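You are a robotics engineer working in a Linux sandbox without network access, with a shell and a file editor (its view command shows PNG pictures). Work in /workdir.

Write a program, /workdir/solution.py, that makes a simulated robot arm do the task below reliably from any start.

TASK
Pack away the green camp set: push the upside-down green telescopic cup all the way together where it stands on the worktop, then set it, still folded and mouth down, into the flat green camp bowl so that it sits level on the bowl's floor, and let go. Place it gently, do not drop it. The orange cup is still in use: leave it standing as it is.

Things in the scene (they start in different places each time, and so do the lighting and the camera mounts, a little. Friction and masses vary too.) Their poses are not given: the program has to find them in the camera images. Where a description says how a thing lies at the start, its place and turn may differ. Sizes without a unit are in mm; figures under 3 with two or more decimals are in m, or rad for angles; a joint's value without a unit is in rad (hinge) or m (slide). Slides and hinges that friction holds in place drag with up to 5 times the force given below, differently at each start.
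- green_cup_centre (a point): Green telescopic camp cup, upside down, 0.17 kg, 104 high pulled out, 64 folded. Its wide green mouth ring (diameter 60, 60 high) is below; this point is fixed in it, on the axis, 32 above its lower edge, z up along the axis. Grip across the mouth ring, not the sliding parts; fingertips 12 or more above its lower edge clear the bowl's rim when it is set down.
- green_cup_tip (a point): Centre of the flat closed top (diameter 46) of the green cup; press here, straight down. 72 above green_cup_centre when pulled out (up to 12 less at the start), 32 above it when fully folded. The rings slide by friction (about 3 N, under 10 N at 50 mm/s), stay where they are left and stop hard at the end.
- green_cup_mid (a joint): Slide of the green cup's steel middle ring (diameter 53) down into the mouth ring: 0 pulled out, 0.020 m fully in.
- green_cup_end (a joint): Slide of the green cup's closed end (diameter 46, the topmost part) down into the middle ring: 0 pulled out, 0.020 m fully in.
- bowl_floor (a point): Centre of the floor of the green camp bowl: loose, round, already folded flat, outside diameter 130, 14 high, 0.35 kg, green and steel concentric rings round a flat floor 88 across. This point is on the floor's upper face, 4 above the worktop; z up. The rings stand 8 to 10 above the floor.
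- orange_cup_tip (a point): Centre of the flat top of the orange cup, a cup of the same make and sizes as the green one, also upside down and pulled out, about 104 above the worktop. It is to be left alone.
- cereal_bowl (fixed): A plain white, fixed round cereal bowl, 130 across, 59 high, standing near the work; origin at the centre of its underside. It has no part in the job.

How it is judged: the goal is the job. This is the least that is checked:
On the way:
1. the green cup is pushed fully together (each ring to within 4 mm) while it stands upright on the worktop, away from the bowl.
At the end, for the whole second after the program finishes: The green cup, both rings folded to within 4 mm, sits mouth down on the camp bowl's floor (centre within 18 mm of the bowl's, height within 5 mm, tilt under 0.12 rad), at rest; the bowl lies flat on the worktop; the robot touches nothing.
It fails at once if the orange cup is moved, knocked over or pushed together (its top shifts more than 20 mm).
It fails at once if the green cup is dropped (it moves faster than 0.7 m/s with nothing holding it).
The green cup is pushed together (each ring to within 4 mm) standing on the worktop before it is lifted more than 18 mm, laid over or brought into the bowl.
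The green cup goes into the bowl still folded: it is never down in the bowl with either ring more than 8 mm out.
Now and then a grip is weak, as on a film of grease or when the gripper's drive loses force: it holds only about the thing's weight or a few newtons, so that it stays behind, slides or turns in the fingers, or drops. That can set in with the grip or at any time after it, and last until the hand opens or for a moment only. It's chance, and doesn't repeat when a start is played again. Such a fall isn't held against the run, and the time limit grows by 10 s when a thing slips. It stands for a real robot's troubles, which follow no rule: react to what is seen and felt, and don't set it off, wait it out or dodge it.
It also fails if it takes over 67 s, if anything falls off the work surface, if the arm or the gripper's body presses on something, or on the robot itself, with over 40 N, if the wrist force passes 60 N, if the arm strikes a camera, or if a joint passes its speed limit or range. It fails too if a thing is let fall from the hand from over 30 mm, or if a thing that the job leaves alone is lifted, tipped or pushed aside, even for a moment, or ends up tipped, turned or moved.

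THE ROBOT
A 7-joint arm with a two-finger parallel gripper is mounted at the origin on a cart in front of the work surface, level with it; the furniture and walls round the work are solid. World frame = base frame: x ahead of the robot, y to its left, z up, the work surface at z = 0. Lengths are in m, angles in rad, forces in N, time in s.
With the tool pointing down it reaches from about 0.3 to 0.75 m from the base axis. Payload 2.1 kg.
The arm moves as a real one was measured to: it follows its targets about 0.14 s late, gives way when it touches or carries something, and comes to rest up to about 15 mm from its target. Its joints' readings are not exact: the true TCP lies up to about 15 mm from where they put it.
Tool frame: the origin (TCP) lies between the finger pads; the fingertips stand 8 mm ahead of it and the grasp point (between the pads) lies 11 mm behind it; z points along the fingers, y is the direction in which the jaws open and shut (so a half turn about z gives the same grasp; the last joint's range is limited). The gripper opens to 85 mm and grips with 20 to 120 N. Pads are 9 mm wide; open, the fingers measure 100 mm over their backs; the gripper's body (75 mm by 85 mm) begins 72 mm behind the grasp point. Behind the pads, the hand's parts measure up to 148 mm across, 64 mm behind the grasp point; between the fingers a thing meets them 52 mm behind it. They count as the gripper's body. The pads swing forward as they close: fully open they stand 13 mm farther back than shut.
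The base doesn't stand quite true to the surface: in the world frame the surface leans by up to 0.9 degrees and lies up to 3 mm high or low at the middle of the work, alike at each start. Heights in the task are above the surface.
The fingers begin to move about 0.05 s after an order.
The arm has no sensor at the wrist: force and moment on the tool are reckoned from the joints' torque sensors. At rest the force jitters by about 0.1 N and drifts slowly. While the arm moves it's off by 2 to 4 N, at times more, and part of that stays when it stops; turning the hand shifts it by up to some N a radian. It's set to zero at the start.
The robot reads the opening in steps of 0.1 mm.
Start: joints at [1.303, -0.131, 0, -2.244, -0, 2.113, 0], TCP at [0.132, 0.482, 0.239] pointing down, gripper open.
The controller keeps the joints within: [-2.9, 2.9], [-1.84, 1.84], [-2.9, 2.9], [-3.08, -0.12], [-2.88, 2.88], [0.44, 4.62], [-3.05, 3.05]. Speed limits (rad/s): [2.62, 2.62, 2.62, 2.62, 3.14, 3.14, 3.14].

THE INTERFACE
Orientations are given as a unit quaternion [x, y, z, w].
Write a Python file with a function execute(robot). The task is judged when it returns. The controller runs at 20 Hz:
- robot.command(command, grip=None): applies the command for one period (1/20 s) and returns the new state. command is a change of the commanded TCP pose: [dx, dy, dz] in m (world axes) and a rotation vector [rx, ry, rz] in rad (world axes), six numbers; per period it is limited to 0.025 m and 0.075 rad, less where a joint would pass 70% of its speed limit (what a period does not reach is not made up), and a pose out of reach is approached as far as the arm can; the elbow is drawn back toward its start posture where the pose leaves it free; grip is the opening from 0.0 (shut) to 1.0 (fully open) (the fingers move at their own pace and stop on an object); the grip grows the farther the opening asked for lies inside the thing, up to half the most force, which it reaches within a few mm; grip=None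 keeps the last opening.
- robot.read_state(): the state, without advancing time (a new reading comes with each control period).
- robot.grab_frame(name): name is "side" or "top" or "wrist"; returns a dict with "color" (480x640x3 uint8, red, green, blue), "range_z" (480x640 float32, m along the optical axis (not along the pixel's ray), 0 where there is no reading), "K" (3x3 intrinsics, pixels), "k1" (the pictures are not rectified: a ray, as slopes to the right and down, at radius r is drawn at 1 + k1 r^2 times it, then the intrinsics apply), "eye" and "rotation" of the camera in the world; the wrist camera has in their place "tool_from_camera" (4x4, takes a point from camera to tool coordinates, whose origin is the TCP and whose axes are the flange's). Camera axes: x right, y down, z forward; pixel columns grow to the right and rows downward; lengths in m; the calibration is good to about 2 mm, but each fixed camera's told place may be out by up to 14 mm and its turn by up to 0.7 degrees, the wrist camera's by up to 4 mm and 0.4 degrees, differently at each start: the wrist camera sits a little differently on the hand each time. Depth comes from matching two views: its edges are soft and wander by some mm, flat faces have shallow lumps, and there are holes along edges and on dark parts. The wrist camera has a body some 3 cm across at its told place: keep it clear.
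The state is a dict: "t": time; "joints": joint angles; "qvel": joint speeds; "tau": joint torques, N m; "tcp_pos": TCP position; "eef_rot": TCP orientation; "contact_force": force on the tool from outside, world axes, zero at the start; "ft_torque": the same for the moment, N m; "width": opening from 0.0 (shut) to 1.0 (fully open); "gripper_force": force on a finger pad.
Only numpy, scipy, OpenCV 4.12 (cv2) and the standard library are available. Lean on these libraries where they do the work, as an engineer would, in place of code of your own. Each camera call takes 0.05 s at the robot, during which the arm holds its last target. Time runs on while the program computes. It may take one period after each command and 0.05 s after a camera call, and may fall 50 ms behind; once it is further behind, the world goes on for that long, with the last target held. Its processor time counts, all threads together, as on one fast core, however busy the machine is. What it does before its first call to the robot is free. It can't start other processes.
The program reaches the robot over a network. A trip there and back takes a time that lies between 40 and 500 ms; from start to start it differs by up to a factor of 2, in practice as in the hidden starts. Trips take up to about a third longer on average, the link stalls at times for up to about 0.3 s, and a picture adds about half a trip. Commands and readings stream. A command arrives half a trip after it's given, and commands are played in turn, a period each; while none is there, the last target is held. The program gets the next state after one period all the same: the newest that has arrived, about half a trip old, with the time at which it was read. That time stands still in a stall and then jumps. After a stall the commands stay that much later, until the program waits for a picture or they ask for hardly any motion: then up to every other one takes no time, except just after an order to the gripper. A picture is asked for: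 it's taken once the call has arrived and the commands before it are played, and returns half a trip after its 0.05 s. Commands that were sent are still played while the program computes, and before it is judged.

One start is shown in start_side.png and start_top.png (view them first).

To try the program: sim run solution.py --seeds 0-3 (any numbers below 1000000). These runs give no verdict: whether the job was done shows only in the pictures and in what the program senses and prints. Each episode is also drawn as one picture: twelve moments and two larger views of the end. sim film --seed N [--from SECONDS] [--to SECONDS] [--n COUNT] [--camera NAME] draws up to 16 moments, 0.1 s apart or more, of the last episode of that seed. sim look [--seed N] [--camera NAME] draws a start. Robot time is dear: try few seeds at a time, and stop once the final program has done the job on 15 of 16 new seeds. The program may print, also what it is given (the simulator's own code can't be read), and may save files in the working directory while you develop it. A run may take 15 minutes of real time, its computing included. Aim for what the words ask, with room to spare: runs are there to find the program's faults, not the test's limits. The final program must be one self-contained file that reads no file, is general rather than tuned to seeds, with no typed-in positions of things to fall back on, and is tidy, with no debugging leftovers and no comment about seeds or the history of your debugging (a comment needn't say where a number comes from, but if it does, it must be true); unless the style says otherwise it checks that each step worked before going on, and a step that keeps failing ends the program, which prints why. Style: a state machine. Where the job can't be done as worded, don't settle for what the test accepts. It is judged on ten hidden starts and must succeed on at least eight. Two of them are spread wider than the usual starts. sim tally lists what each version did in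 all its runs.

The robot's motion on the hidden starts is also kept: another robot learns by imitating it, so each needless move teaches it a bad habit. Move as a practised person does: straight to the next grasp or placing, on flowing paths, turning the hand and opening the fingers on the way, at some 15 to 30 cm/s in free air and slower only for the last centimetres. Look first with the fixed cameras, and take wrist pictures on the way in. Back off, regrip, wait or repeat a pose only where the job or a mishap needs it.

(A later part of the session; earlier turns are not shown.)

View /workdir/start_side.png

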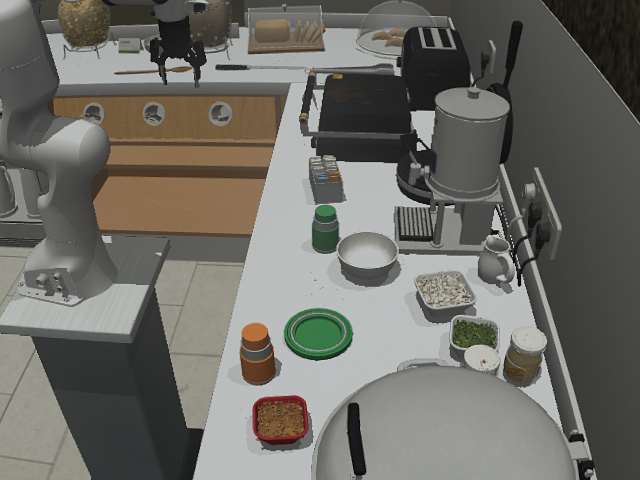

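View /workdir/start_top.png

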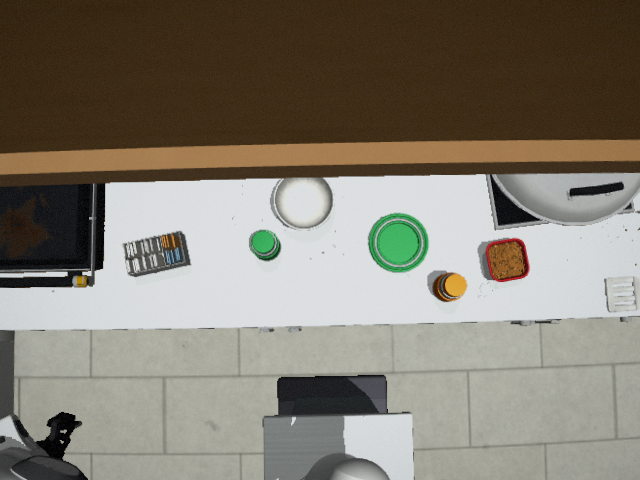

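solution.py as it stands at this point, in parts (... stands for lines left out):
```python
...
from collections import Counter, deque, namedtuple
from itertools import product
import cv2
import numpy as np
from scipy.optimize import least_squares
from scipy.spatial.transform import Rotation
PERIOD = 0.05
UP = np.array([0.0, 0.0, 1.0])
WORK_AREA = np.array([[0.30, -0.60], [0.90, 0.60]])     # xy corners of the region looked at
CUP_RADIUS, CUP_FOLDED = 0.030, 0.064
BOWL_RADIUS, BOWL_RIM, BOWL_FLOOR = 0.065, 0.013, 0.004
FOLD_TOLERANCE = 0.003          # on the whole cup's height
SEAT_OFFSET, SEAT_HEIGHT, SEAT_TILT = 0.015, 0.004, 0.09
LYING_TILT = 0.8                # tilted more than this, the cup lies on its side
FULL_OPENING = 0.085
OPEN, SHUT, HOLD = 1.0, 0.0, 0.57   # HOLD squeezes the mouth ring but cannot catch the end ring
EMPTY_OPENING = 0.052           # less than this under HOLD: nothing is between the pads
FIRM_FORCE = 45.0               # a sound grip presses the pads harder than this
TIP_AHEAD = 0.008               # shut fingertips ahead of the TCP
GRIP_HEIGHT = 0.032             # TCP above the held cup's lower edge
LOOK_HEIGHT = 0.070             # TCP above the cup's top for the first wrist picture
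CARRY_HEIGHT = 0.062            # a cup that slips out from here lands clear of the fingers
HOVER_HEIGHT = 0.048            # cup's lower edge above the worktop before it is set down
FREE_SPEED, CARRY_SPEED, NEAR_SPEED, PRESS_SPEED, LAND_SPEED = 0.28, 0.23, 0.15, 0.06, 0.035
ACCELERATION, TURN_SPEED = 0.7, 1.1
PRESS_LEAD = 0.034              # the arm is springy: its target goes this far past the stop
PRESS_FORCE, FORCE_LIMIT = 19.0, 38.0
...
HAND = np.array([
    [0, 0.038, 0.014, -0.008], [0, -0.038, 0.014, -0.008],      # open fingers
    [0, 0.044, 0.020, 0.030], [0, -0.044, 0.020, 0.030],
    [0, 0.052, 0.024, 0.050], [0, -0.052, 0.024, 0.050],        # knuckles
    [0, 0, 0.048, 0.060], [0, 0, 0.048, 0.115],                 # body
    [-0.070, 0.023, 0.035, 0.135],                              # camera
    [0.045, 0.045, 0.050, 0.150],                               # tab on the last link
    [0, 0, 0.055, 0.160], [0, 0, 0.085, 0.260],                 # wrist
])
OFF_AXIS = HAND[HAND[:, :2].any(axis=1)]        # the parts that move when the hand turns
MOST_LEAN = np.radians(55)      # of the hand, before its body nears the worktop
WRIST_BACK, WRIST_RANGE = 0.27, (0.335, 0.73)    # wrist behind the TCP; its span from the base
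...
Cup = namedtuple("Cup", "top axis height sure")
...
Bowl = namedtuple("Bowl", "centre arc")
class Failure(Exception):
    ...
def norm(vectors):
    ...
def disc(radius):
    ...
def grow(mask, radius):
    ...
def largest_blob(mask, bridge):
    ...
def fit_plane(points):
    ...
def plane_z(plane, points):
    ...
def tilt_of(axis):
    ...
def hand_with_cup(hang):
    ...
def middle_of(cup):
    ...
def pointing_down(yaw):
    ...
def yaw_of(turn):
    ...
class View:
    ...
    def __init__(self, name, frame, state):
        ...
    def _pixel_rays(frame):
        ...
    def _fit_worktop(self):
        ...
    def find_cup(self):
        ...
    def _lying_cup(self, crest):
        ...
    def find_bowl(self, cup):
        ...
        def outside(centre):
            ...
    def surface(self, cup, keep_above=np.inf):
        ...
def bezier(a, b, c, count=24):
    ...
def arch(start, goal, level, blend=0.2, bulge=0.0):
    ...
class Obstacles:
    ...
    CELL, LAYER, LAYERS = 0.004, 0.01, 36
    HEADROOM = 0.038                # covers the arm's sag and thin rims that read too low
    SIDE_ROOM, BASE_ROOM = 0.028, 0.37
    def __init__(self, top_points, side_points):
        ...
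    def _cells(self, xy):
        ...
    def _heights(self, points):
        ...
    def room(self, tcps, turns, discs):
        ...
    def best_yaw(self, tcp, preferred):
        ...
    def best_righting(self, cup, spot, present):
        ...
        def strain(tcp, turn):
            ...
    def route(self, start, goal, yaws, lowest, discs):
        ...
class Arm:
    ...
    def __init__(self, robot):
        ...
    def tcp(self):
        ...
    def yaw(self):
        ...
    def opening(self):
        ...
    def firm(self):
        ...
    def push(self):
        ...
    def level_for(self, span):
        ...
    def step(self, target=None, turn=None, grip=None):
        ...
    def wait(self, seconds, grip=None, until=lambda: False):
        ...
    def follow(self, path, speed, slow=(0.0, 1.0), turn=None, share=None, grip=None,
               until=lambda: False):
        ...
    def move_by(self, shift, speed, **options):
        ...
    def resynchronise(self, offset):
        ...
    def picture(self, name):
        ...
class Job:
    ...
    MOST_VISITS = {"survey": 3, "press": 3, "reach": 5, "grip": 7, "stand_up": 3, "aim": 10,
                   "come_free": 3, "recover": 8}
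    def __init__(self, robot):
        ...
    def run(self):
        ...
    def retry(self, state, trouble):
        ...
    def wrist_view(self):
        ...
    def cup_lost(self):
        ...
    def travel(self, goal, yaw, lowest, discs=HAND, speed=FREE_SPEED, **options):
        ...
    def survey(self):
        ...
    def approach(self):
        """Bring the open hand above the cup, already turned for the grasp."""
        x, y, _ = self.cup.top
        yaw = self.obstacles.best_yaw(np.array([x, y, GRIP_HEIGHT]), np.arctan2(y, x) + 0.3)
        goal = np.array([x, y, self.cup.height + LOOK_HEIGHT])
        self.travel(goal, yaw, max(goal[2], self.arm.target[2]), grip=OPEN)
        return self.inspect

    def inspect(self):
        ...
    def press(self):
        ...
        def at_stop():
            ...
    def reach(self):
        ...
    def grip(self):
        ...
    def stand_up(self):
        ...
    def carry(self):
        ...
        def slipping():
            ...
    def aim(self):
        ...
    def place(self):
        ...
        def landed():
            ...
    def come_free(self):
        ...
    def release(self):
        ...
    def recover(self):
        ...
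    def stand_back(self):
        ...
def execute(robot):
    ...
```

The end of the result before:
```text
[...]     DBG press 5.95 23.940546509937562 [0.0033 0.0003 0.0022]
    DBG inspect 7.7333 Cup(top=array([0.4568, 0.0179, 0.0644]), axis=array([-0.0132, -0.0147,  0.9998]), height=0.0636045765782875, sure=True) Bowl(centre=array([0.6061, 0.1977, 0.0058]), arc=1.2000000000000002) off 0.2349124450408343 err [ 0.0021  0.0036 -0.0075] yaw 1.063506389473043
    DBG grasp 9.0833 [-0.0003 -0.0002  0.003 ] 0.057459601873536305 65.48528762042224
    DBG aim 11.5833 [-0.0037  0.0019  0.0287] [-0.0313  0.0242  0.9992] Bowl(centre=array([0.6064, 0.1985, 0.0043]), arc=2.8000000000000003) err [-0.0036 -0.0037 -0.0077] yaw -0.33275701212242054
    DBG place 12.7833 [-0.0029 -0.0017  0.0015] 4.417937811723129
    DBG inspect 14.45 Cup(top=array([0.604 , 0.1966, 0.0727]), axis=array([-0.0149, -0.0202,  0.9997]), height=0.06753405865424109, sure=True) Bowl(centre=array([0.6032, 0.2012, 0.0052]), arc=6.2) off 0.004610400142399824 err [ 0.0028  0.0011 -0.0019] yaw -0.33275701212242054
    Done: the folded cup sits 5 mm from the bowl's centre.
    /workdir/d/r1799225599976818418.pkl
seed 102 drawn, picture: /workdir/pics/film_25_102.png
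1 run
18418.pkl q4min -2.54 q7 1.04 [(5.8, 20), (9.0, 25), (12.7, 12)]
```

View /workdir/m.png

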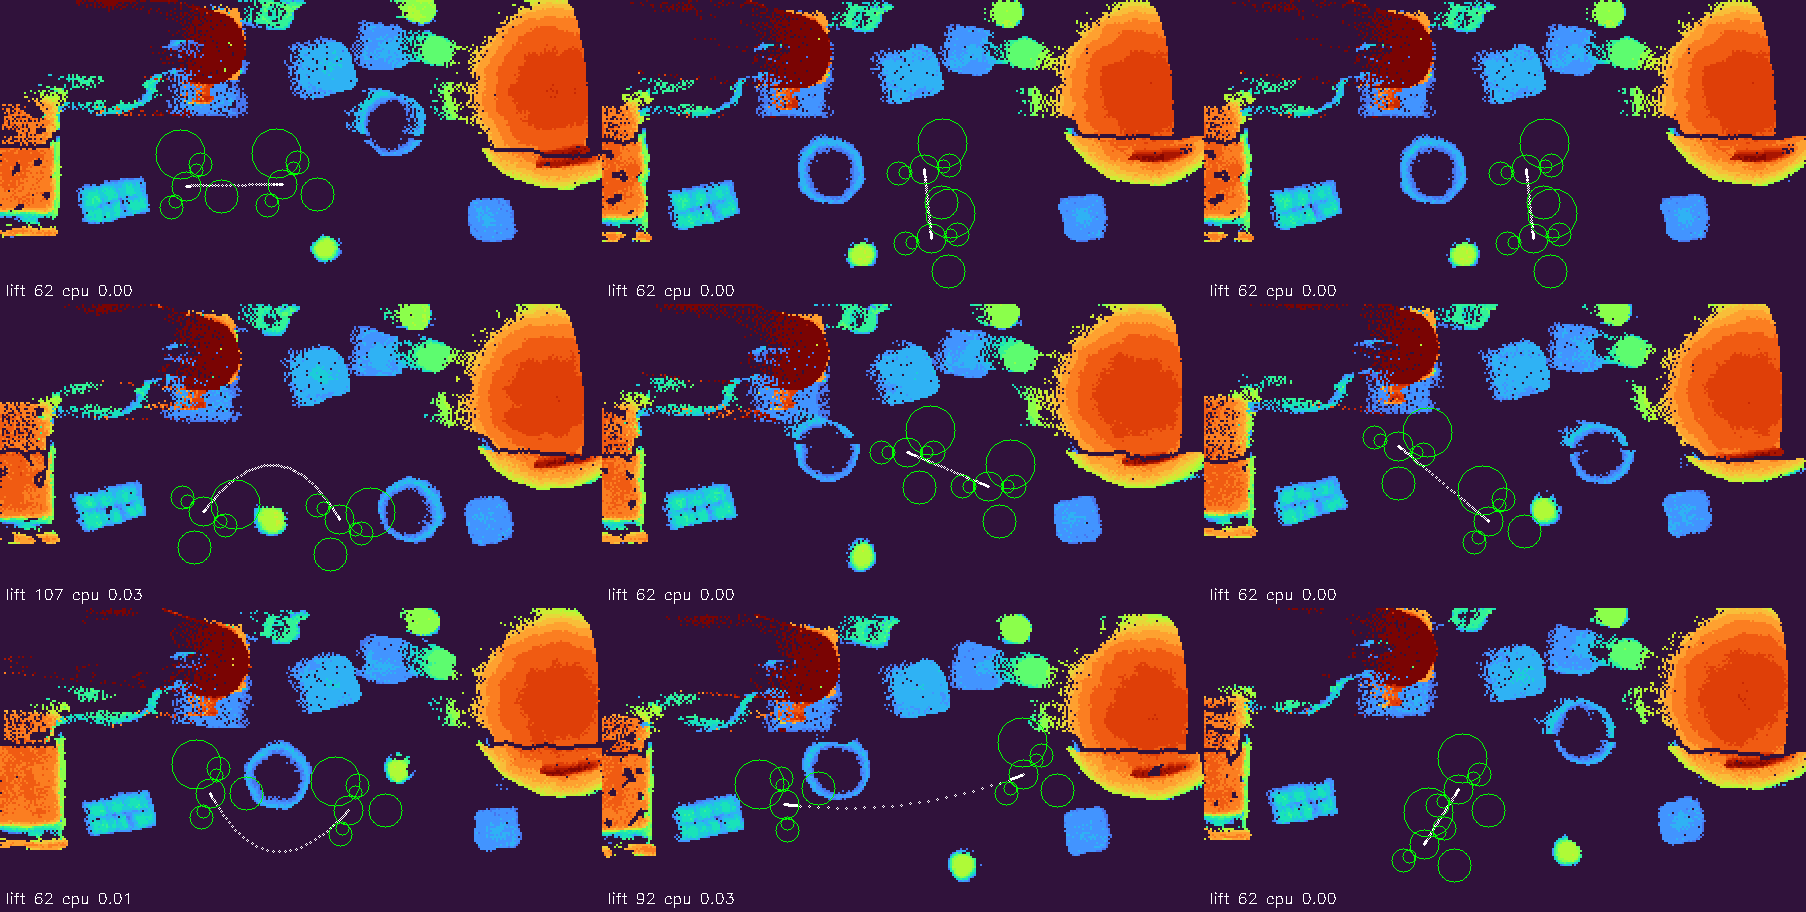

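```bash
cd /workdir; python3 - <<'E'
s=open('solution.py').read()
def rep(a,b,n=1):
    global s
    assert s.count(a)==n,a
    s=s.replace(a,b)
s=''.join(l for l in s.splitlines(True) if 'DBG' not in l)
rep("""        yaw = self.obstacles.best_yaw(np.array([x, y, GRIP_HEIGHT]), np.arctan2(y, x) + 0.3)
""","""        at_bowl = self.obstacles.best_yaw(self.bowl + GRIP_HEIGHT * UP, np.arctan2(y, x) + 0.3)
        yaw = self.obstacles.best_yaw(np.array([x, y, GRIP_HEIGHT]), at_bowl)
""")
open('solution.py','w').write(s)
E
cat -n solution.py | sed -n '1,75p;430,760p'; awk 'length>100' solution.py
(cat solution.py; cat <<'E'
_by=Obstacles.best_yaw
Obstacles.best_yaw=lambda s,t,p: 0.58 if t[0]>.55 else _by(s,t,p)
_fc=View.find_cup; _n=[0]
def _f(s):
    _n[0]+=s.close_up
    return None if s.close_up and _n[0]==2 else _fc(s)
View.find_cup=_f
E
cat rec.txt) > dev.py; sim run dev.py --seeds 102
```

```text
     1	"""Fold the green telescopic cup where it stands and set it into the green camp bowl.
     2	
     3	SURVEY -> APPROACH -> INSPECT -> PRESS -> INSPECT -> REACH -> GRIP -> CARRY -> AIM -> PLACE
     4	-> RELEASE -> INSPECT -> done.
     5	
     6	INSPECT (cup free) and AIM (cup held) look with the wrist camera and choose the next step from
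     7	what they see.  A lost cup leads through RECOVER back to INSPECT; one that has fallen over is
     8	gripped from the side and goes through STAND_UP before it is carried again.
     9	"""
    10	from collections import Counter, deque, namedtuple
    11	from itertools import product
    12	
    13	import cv2
    14	import numpy as np
    15	from scipy.optimize import least_squares
    16	from scipy.spatial.transform import Rotation
    17	
    18	PERIOD = 0.05
    19	UP = np.array([0.0, 0.0, 1.0])
    20	WORK_AREA = np.array([[0.30, -0.60], [0.90, 0.60]])     # xy corners of the region looked at
    21	
    22	CUP_RADIUS, CUP_FOLDED = 0.030, 0.064
    23	BOWL_RADIUS, BOWL_RIM, BOWL_FLOOR = 0.065, 0.013, 0.004
    24	FOLD_TOLERANCE = 0.003          # on the whole cup's height
    25	SEAT_OFFSET, SEAT_HEIGHT, SEAT_TILT = 0.015, 0.004, 0.09
    26	LYING_TILT = 0.8                # tilted more than this, the cup lies on its side
    27	
    28	FULL_OPENING = 0.085
    29	OPEN, SHUT, HOLD = 1.0, 0.0, 0.57   # HOLD squeezes the mouth ring but cannot catch the end ring
    30	EMPTY_OPENING = 0.052           # less than this under HOLD: nothing is between the pads
    31	FIRM_FORCE = 45.0               # a sound grip presses the pads harder than this
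    32	TIP_AHEAD = 0.008               # shut fingertips ahead of the TCP
    33	GRIP_HEIGHT = 0.032             # TCP above the held cup's lower edge
    34	LOOK_HEIGHT = 0.070             # TCP above the cup's top for the first wrist picture
    35	CARRY_HEIGHT = 0.062            # a cup that slips out from here lands clear of the fingers
    36	HOVER_HEIGHT = 0.048            # cup's lower edge above the worktop before it is set down
    37	
    38	FREE_SPEED, CARRY_SPEED, NEAR_SPEED, PRESS_SPEED, LAND_SPEED = 0.28, 0.23, 0.15, 0.06, 0.035
    39	ACCELERATION, TURN_SPEED = 0.7, 1.1
    40	PRESS_LEAD = 0.034              # the arm is springy: its target goes this far past the stop
    41	PRESS_FORCE, FORCE_LIMIT = 19.0, 38.0
    42	
    43	# The hand as discs across the tool's axis: tool x, tool y, radius, distance behind the TCP.
    44	HAND = np.array([
    45	    [0, 0.038, 0.014, -0.008], [0, -0.038, 0.014, -0.008],      # open fingers
    46	    [0, 0.044, 0.020, 0.030], [0, -0.044, 0.020, 0.030],
    47	    [0, 0.052, 0.024, 0.050], [0, -0.052, 0.024, 0.050],        # knuckles
    48	    [0, 0, 0.048, 0.060], [0, 0, 0.048, 0.115],                 # body
    49	    [-0.070, 0.023, 0.035, 0.135],                              # camera
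    50	    [0.045, 0.045, 0.050, 0.150],                               # tab on the last link
    51	    [0, 0, 0.055, 0.160], [0, 0, 0.085, 0.260],                 # wrist
    52	])
    53	OFF_AXIS = HAND[HAND[:, :2].any(axis=1)]        # the parts that move when the hand turns
    54	MOST_LEAN = np.radians(55)      # of the hand, before its body nears the worktop
    55	WRIST_BACK, WRIST_RANGE = 0.27, (0.335, 0.73)    # wrist behind the TCP; its span from the base
    56	
    57	# top: centre of the closed end; axis: from the mouth to that end; height: of the cup above
    58	# the worktop; sure: the picture was clear enough to tell the axis.
    59	Cup = namedtuple("Cup", "top axis height sure")
    60	# centre: on the worktop under the bowl's middle; arc: how much of its outline was seen, rad.
    61	Bowl = namedtuple("Bowl", "centre arc")
    62	
    63	
    64	class Failure(Exception):
    65	    """The job cannot be carried on."""
    66	
    67	
    68	def norm(vectors):
    69	    return np.linalg.norm(vectors, axis=-1)
    70	
    71	
    72	def disc(radius):
    73	    return cv2.getStructuringElement(cv2.MORPH_ELLIPSE, (2 * radius + 1, 2 * radius + 1))
    74	
    75	
   430	        turn = self.turn if turn is None else turn
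   431	        change = np.r_[target - self.target, (turn * self.turn.inv()).as_rotvec()]
   432	        self.state = self.robot.command(change, grip)
   433	        self.target, self.turn = target, turn
   434	        self.recent.append(self.state)
   435	
   436	    def wait(self, seconds, grip=None, until=lambda: False):
   437	        """Hold the target; True as soon as `until` holds, False if it never did."""
   438	        for _ in range(round(seconds / PERIOD)):
   439	            self.step(grip=grip)
   440	            if until():
   441	                return True
   442	        return False
   443	
   444	    def follow(self, path, speed, slow=(0.0, 1.0), turn=None, share=None, grip=None,
   445	               until=lambda: False):
   446	        """Run along a path from rest to rest, its last slow[0] metres at speed slow[1], turning
   447	        the hand in step with `share`.  True if `until` cut the motion short."""
   448	        along = np.r_[0, np.cumsum(norm(np.diff(path, axis=0)))]
   449	        if along[-1] < 1e-4:
   450	            return False
   451	        s, ds = np.linspace(0, along[-1], int(along[-1] / 0.002) + 5, retstep=True)
   452	        points = np.column_stack([np.interp(s, along, column) for column in path.T])
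   453	        share = s / s[-1] if share is None else np.interp(s, along, share)
   454	        first = self.turn
   455	        rotation = np.zeros(3) if turn is None else (turn * first.inv()).as_rotvec()
   456	
   457	        bend = norm(np.gradient(np.gradient(points, ds, axis=0), ds, axis=0))
   458	        limit = np.minimum.reduce([
   459	            np.where(s > s[-1] - slow[0], slow[1], speed),
   460	            np.sqrt(2 * ACCELERATION / np.clip(bend, 1e-6, 200)),
   461	            TURN_SPEED / np.maximum(norm(rotation) * np.gradient(share, ds), 1e-6)]) ** 2
   462	        limit[[0, -1]] = 0
   463	        ramp = 2 * ACCELERATION * s
   464	        v = np.sqrt(np.minimum(np.minimum.accumulate(limit - ramp) + ramp,
   465	                               np.minimum.accumulate((limit + ramp)[::-1])[::-1] - ramp).clip(0))
   466	        times = np.r_[0, np.cumsum(2 * ds / (v[1:] + v[:-1]))]
   467	        ticks = np.interp(np.arange(0, times[-1] + 3 * PERIOD, PERIOD), times, s)
   468	        for at in np.convolve(ticks, np.ones(3) / 3)[1:len(ticks)]:
   469	            self.step(np.array([np.interp(at, s, column) for column in points.T]),
   470	                      Rotation.from_rotvec(rotation * np.interp(at, s, share)) * first, grip)
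   471	            if until():
   472	                return True
   473	        return False
   474	
   475	    def move_by(self, shift, speed, **options):
   476	        return self.follow(np.array([self.target, self.target + shift]), speed, **options)
   477	
   478	    def resynchronise(self, offset):
   479	        """With the hand free and at rest: allow for commands the arm could not carry out."""
   480	        turn = Rotation.from_quat(self.state["eef_rot"])
   481	        if norm(self.target - offset - self.tcp) > 0.018:
   482	            self.target = self.tcp + offset
   483	        if (turn * self.turn.inv()).magnitude() > 0.07:
   484	            self.turn = turn
   485	
   486	    def picture(self, name):
   487	        frame = self.robot.grab_frame(name)
   488	        self.state = self.robot.read_state()
   489	        self.recent.append(self.state)
   490	        return name, frame, self.state
   491	
   492	
   493	# ------------------------------------------------------------- state machine
   494	
   495	class Job:
   496	    """Each state is a method that does one step, checks it and returns the next state."""
   497	
   498	    MOST_VISITS = {"survey": 3, "press": 3, "reach": 5, "grip": 7, "stand_up": 3, "aim": 10,
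   499	                   "come_free": 3, "recover": 8}
   500	
   501	    def __init__(self, robot):
   502	        self.arm = Arm(robot)
   503	        self.cup = self.bowl = self.obstacles = None
   504	        self.offset = np.zeros(3)       # target minus the place where the arm comes to rest
   505	        self.worktop = 0.0              # height of the worktop under the cup
   506	        self.anchored = False           # the fixed cameras' map is tied to the arm's readings
   507	        self.handled = False            # the cup has been in the fingers
   508	        self.hang = GRIP_HEIGHT         # TCP above the lower edge of the held cup
   509	        self.righting = None            # where and with what turn a lying cup is stood up
   510	        self.stopped_short = False      # the last set-down ended higher than expected
   511	        self.home = self.arm.target, self.arm.yaw
   512	        self.landing = None             # TCP position at which the held cup touches down
   513	        self.lost_at = None             # where to look for the cup if the hand loses it
   514	        self.trouble = "nothing noted"
   515	
   516	    def run(self):
   517	        state, visits = self.survey, Counter()
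   518	        while state is not None:
   519	            name = state.__name__
   520	            visits[name] += 1
   521	            if visits[name] > self.MOST_VISITS.get(name, np.inf):
   522	                raise Failure(f"step '{name}' keeps failing ({self.trouble})")
   523	            state = state()
   524	
   525	    def retry(self, state, trouble):
   526	        print(f"{self.arm.state['t']:.1f} s: {trouble}")
   527	        self.trouble = trouble
   528	        return state
   529	
   530	    def wrist_view(self):
   531	        self.arm.wait(0.15)
   532	        return View(*self.arm.picture("wrist"))
   533	
   534	    def cup_lost(self):
   535	        return self.arm.opening < EMPTY_OPENING
   536	
   537	    def travel(self, goal, yaw, lowest, discs=HAND, speed=FREE_SPEED, **options):
   538	        arm = self.arm
   539	        path, share = self.obstacles.route(arm.target, goal, (arm.yaw, yaw), lowest, discs)
   540	        return arm.follow(path, speed, turn=pointing_down(yaw), share=share, **options)
   541	
   542	    def survey(self):
   543	        """Find the cup, the bowl and whatever stands about with the two fixed cameras."""
   544	        first, second = self.arm.picture("top"), self.arm.picture("side")
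   545	        self.arm.delay = second[2]["t"] - first[2]["t"] + 0.2
   546	        top, side = View(*first), View(*second)
   547	        top_cup, side_cup = top.find_cup(), side.find_cup()
   548	        if top_cup and side_cup and abs(top_cup.height - side_cup.height) > 0.025:
   549	            top_cup, side_cup = (top_cup, None) if top_cup.height > side_cup.height \
   550	                else (None, side_cup)
   551	        self.cup = top_cup or side_cup
   552	        if self.cup is None:
   553	            return self.retry(self.survey, "the fixed cameras do not see the green cup")
   554	        shift = np.zeros(3)             # brings the side camera's points onto the top camera's
   555	        if top_cup and side_cup:
   556	            shift[:2] = (top_cup.top - side_cup.top)[:2]
   557	        bowls = [Bowl(bowl.centre + moved, bowl.arc * trust) for bowl, moved, trust in (
   558	            (top.find_bowl(top_cup), 0, 2), (side.find_bowl(side_cup), shift, 1)) if bowl]
   559	        if not bowls:
   560	            return self.retry(self.survey, "the fixed cameras do not see the camp bowl")
   561	        self.bowl = np.r_[max(bowls, key=lambda bowl: bowl.arc).centre[:2], 0.0]
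   562	        self.obstacles = Obstacles(top.surface(top_cup), side.surface(side_cup, 0.14) + shift)
   563	        self.anchored = False
   564	        return self.approach
   565	
   566	    def approach(self):
   567	        """Bring the open hand above the cup, already turned for the grasp."""
   568	        x, y, _ = self.cup.top
   569	        at_bowl = self.obstacles.best_yaw(self.bowl + GRIP_HEIGHT * UP, np.arctan2(y, x) + 0.3)
   570	        yaw = self.obstacles.best_yaw(np.array([x, y, GRIP_HEIGHT]), at_bowl)
   571	        goal = np.array([x, y, self.cup.height + LOOK_HEIGHT])
   572	        self.travel(goal, yaw, max(goal[2], self.arm.target[2]), grip=OPEN)
   573	        return self.inspect
   574	
   575	    def inspect(self):
   576	        """Look at the free-standing cup from above and decide what it needs."""
   577	        view = self.wrist_view()
   578	        cup = view.find_cup()
   579	        if cup is None:
   580	            return self.retry(self.stand_back, "the wrist camera does not see the green cup")
   581	        self.worktop = plane_z(view.plane, cup.top)
   582	        if not self.anchored:
   583	            shift = np.r_[(cup.top - self.cup.top)[:2], self.worktop]
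   584	            self.obstacles.origin += shift
   585	            self.bowl += shift
   586	            # Sideways, most of the error is friction that lets go when the arm next moves.
   587	            self.offset = (self.arm.target - self.arm.tcp) * (0.4, 0.4, 1)
   588	            self.anchored = True
   589	        self.arm.resynchronise(self.offset)
   590	        self.cup = cup
   591	        bowl = view.find_bowl(cup)
   592	        if bowl and bowl.arc > 2.5:
   593	            self.bowl = bowl.centre
   594	        tilt, off_centre = tilt_of(cup.axis), norm((cup.top - self.bowl)[:2])
   595	
   596	        if not self.handled and cup.height > CUP_FOLDED + FOLD_TOLERANCE:
   597	            self.trouble = f"the cup still stands {cup.height * 1000:.0f} mm high"
   598	            return self.press
   599	        if norm((middle_of(cup) - self.arm.tcp)[:2]) > 0.035:
   600	            self.lost_at = middle_of(cup)
   601	            return self.retry(self.recover, "the cup has ended up to one side of the hand")
   602	        if not cup.sure:
   603	            return self.retry(self.stand_back, "I cannot make out how the green cup lies")
   604	        if tilt > LYING_TILT:
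   605	            return self.retry(self.reach, "the cup has fallen over")
   606	        if off_centre < SEAT_OFFSET and tilt < SEAT_TILT \
   607	                and abs(cup.height - BOWL_FLOOR - CUP_FOLDED) < SEAT_HEIGHT:
   608	            print(f"Done: the folded cup sits {off_centre * 1000:.0f} mm from the bowl's centre.")
   609	            return None
   610	        if off_centre < BOWL_RADIUS + CUP_RADIUS or tilt > SEAT_TILT:
   611	            return self.retry(self.reach, "the cup is not seated level in the bowl's middle")
   612	        return self.reach
   613	
   614	    def press(self):
   615	        """Push the cup together with the shut fingertips, then lift off and open them."""
   616	        arm = self.arm
   617	        touch = self.cup.top + TIP_AHEAD * UP + self.offset
   618	        stop = self.worktop + CUP_FOLDED + TIP_AHEAD
   619	        bottom = np.r_[touch[:2], stop + self.offset[2] - PRESS_LEAD]
   620	        if arm.target[2] < touch[2] + 0.04:         # too low to shut the fingers on the way
   621	            arm.move_by(0.025 * UP, NEAR_SPEED)
   622	            arm.wait(0.3, grip=SHUT)
   623	        path, _ = arch(arm.target, touch + 0.012 * UP, arm.target[2])
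   624	        arm.follow(np.vstack([path, bottom]), NEAR_SPEED, grip=SHUT,
   625	                   slow=(touch[2] + 0.008 - bottom[2], PRESS_SPEED),
   626	                   until=lambda: arm.push > FORCE_LIMIT)
   627	
   628	        def at_stop():
   629	            return arm.push > FORCE_LIMIT or (
   630	                arm.push > PRESS_FORCE and arm.level_for(0.15) and arm.tcp[2] < stop + 0.006)
   631	
   632	        if not arm.wait(arm.delay + 0.2, until=at_stop):
   633	            arm.move_by(-0.025 * UP, 0.02, until=at_stop)
   634	        clear = max(arm.tcp[2], stop) + self.offset[2] + 0.020
   635	        arm.follow(np.array([arm.target, np.r_[arm.target[:2], clear]]), NEAR_SPEED)
   636	        arm.wait(0.3, grip=OPEN)
   637	        return self.inspect
   638	
   639	    def reach(self):
   640	        """Lower the open fingers until they flank the mouth ring."""
   641	        arm, cup = self.arm, self.cup
   642	        goal, tilt = middle_of(cup), tilt_of(cup.axis)
   643	        entry, self.righting = cup.top + 0.008 * cup.axis, None
   644	        if tilt > LYING_TILT:
   645	            in_bowl = norm((goal - self.bowl)[:2]) < BOWL_RADIUS + CUP_RADIUS + 0.015
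   646	            spot = self.bowl + BOWL_FLOOR * UP if in_bowl else goal - CUP_RADIUS * UP
   647	            turn, *self.righting = self.obstacles.best_righting(cup, spot, arm.turn)
   648	            entry = goal + 0.06 * UP
   649	        else:
   650	            turn = pointing_down(self.obstacles.best_yaw(goal, arm.yaw) if self.handled else arm.yaw)
   651	            if tilt > SEAT_TILT:
   652	                turn = Rotation.align_vectors([cup.axis], [UP])[0] * turn
   653	        path, share = arch(arm.target, entry + self.offset, arm.target[2])
   654	        arm.follow(np.vstack([path, goal + self.offset]), NEAR_SPEED, slow=(0.012, 0.07),
   655	                   turn=turn, share=np.r_[share, 1], grip=OPEN)
   656	        return self.grip
   657	
   658	    def grip(self):
   659	        """Close the fingers, slowly over the last millimetres, and feel whether they hold."""
   660	        arm = self.arm
   661	        for opening in (0.9, 0.82, 0.75, 0.71, 0.68, 0.65, 0.61):
   662	            arm.step(grip=opening)
   663	        if arm.wait(arm.delay + 1.0, grip=HOLD, until=lambda: arm.opening < 0.0605) \
   664	                and not arm.firm:
   665	            arm.wait(0.5, until=lambda: arm.firm or self.cup_lost())
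   666	        self.handled, self.hang, self.lost_at = True, GRIP_HEIGHT, middle_of(self.cup)
   667	        if not EMPTY_OPENING < arm.opening < 0.064 or arm.tcp[2] > self.lost_at[2] + 0.017:
   668	            return self.retry(self.recover, "the fingers did not close on the mouth ring")
   669	        if not arm.firm:
   670	            arm.wait(arm.delay + 0.5, grip=OPEN, until=lambda: arm.opening > 0.064)
   671	            return self.retry(self.grip, "the grip is weak")
   672	        return self.stand_up if self.righting else self.carry
   673	
   674	    def stand_up(self):
   675	        """Lift a lying cup clear and swing it mouth down."""
   676	        arm = self.arm
   677	        self.landing, upright = self.righting
   678	        above = self.landing + self.offset + 0.04 * UP
   679	        arm.move_by((above[2] - arm.target[2]) * UP, NEAR_SPEED)
   680	        arm.follow(np.array([arm.target, above + 0.005 * UP]), NEAR_SPEED, turn=upright,
   681	                   until=self.cup_lost)
   682	        if arm.wait(arm.delay, until=self.cup_lost):
   683	            return self.retry(self.recover, "the cup slipped out of the fingers")
   684	        return self.place
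   685	
   686	    def carry(self):
   687	        """Take the cup over to the bowl in one arc, feeling for any change in the grip."""
   688	        arm = self.arm
   689	        opening, firm = arm.opening, arm.firm
   690	        seat = self.bowl + (self.hang + self.offset[2]) * UP
   691	        yaw = self.obstacles.best_yaw(self.bowl + self.hang * UP, arm.yaw)
   692	        lowest = max(arm.target[2], seat[2] + CARRY_HEIGHT)
   693	
   694	        def slipping():
   695	            return self.cup_lost() or arm.firm < firm or arm.opening < opening - 0.0018
   696	
   697	        if self.travel(seat + HOVER_HEIGHT * UP, yaw, lowest, hand_with_cup(self.hang + 0.01),
   698	                       CARRY_SPEED, until=slipping):
   699	            self.lost_at = arm.tcp
   700	            arm.wait(0.2)
   701	            return self.retry(self.recover if self.cup_lost() else self.aim, "the grip gave way")
   702	        self.lost_at = self.bowl
   703	        return self.aim
   704	
   705	    def aim(self):
   706	        """Measure the held cup and what is under it, and choose where it goes down."""
   707	        arm = self.arm
   708	        view = self.wrist_view()
   709	        cup = view.find_cup()
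   710	        if self.cup_lost() or cup is None or cup.top[2] < arm.tcp[2] - TIP_AHEAD \
   711	                or norm((middle_of(cup) - arm.tcp)[:2]) > CUP_RADIUS:
   712	            if cup and cup.sure:
   713	                self.lost_at = middle_of(cup)
   714	            return self.retry(self.recover, "the cup is no longer in the fingers")
   715	        mouth = cup.top - CUP_FOLDED * cup.axis
   716	        self.hang = arm.tcp[2] - mouth[2]
   717	        bowl = view.find_bowl(cup)
   718	        bowl_seen = bowl is not None and bowl.arc > 1.5
   719	        if bowl_seen:
   720	            self.bowl = bowl.centre
   721	        to_bowl = norm((mouth - self.bowl)[:2])
   722	        stopped_short, self.stopped_short = self.stopped_short, False
   723	        if stopped_short and to_bowl < BOWL_RADIUS:
   724	            if to_bowl > SEAT_OFFSET or mouth[2] - self.bowl[2] > BOWL_FLOOR + SEAT_HEIGHT:
   725	                return self.retry(self.come_free, "something holds the cup off the bowl's floor")
   726	            self.landing = arm.tcp
   727	            return self.release
   728	        over_rim = mouth[2] - self.bowl[2] > BOWL_RIM + 0.005
   729	        if to_bowl < 0.01 or (to_bowl < 0.045 and over_rim):
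   730	            if not bowl_seen:
   731	                arm.move_by(0.025 * UP, NEAR_SPEED)
   732	                return self.retry(self.aim, "too little of the bowl shows beside the held cup")
   733	            self.landing = arm.tcp + self.bowl + BOWL_FLOOR * UP - mouth
   734	            return self.place
   735	
   736	        # Short of the bowl: a poor grip is renewed on the worktop if there is room here.
   737	        self.landing = np.r_[arm.tcp[:2], plane_z(view.plane, mouth) + self.hang]
   738	        sound = arm.firm and self.hang < GRIP_HEIGHT + 0.015 and tilt_of(cup.axis) < 0.2
   739	        room = self.obstacles.room(self.landing, arm.turn, hand_with_cup(self.hang))[0]
   740	        if sound or room < 0.005 or to_bowl < BOWL_RADIUS + CUP_RADIUS + 0.01:
   741	            return self.carry
   742	        return self.place
   743	
   744	    def place(self):
   745	        """Lower the cup until what is under it takes its weight."""
   746	        arm = self.arm
   747	        goal, unloaded = self.landing + arm.target - arm.tcp, arm.push
   748	        path, _ = arch(arm.target, np.r_[goal[:2], min(goal[2] + 0.016, arm.target[2])],
   749	                       arm.target[2])
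   750	        arm.follow(np.vstack([path, goal - 0.009 * UP]), NEAR_SPEED, slow=(0.016, LAND_SPEED),
   751	                   until=self.cup_lost)
   752	
   753	        def landed():
   754	            return self.cup_lost() or arm.push > unloaded + 15 or arm.level_for(0.1) and (
   755	                arm.tcp[2] < self.landing[2] + 0.005 or arm.push > unloaded + 8)
   756	
   757	        down = (arm.wait(arm.delay + 0.1, until=landed)
   758	                or arm.move_by(-0.015 * UP, 0.015, until=landed)
   759	                or arm.wait(arm.delay, until=landed))
   760	        if self.cup_lost():
        wall = (np.abs(z - terms @ fit) < 0.003) & (np.abs((points - ridge)[:, :2] @ across) < 0.015)
            turn = pointing_down(self.obstacles.best_yaw(goal, arm.yaw) if self.handled else arm.yaw)
seed 102: ran (26.76 s, 0.23 s of it while the program computed)
  peaks (forces smoothed over 0.04 s; joint_speed as a share of its limit): {'wrist_N': 31.19, 'joint_speed': 0.34}
  printed:
    7.7 s: the wrist camera does not see the green cup
    19.8 s: the cup did not touch down where it should
    20.3 s: something holds the cup off the bowl's floor
    Done: the folded cup sits 5 mm from the bowl's centre.
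    /workdir/d/r1799225649631940670.pkl
seed 102 drawn, picture: /workdir/pics/film_26_102.png
1 run
```

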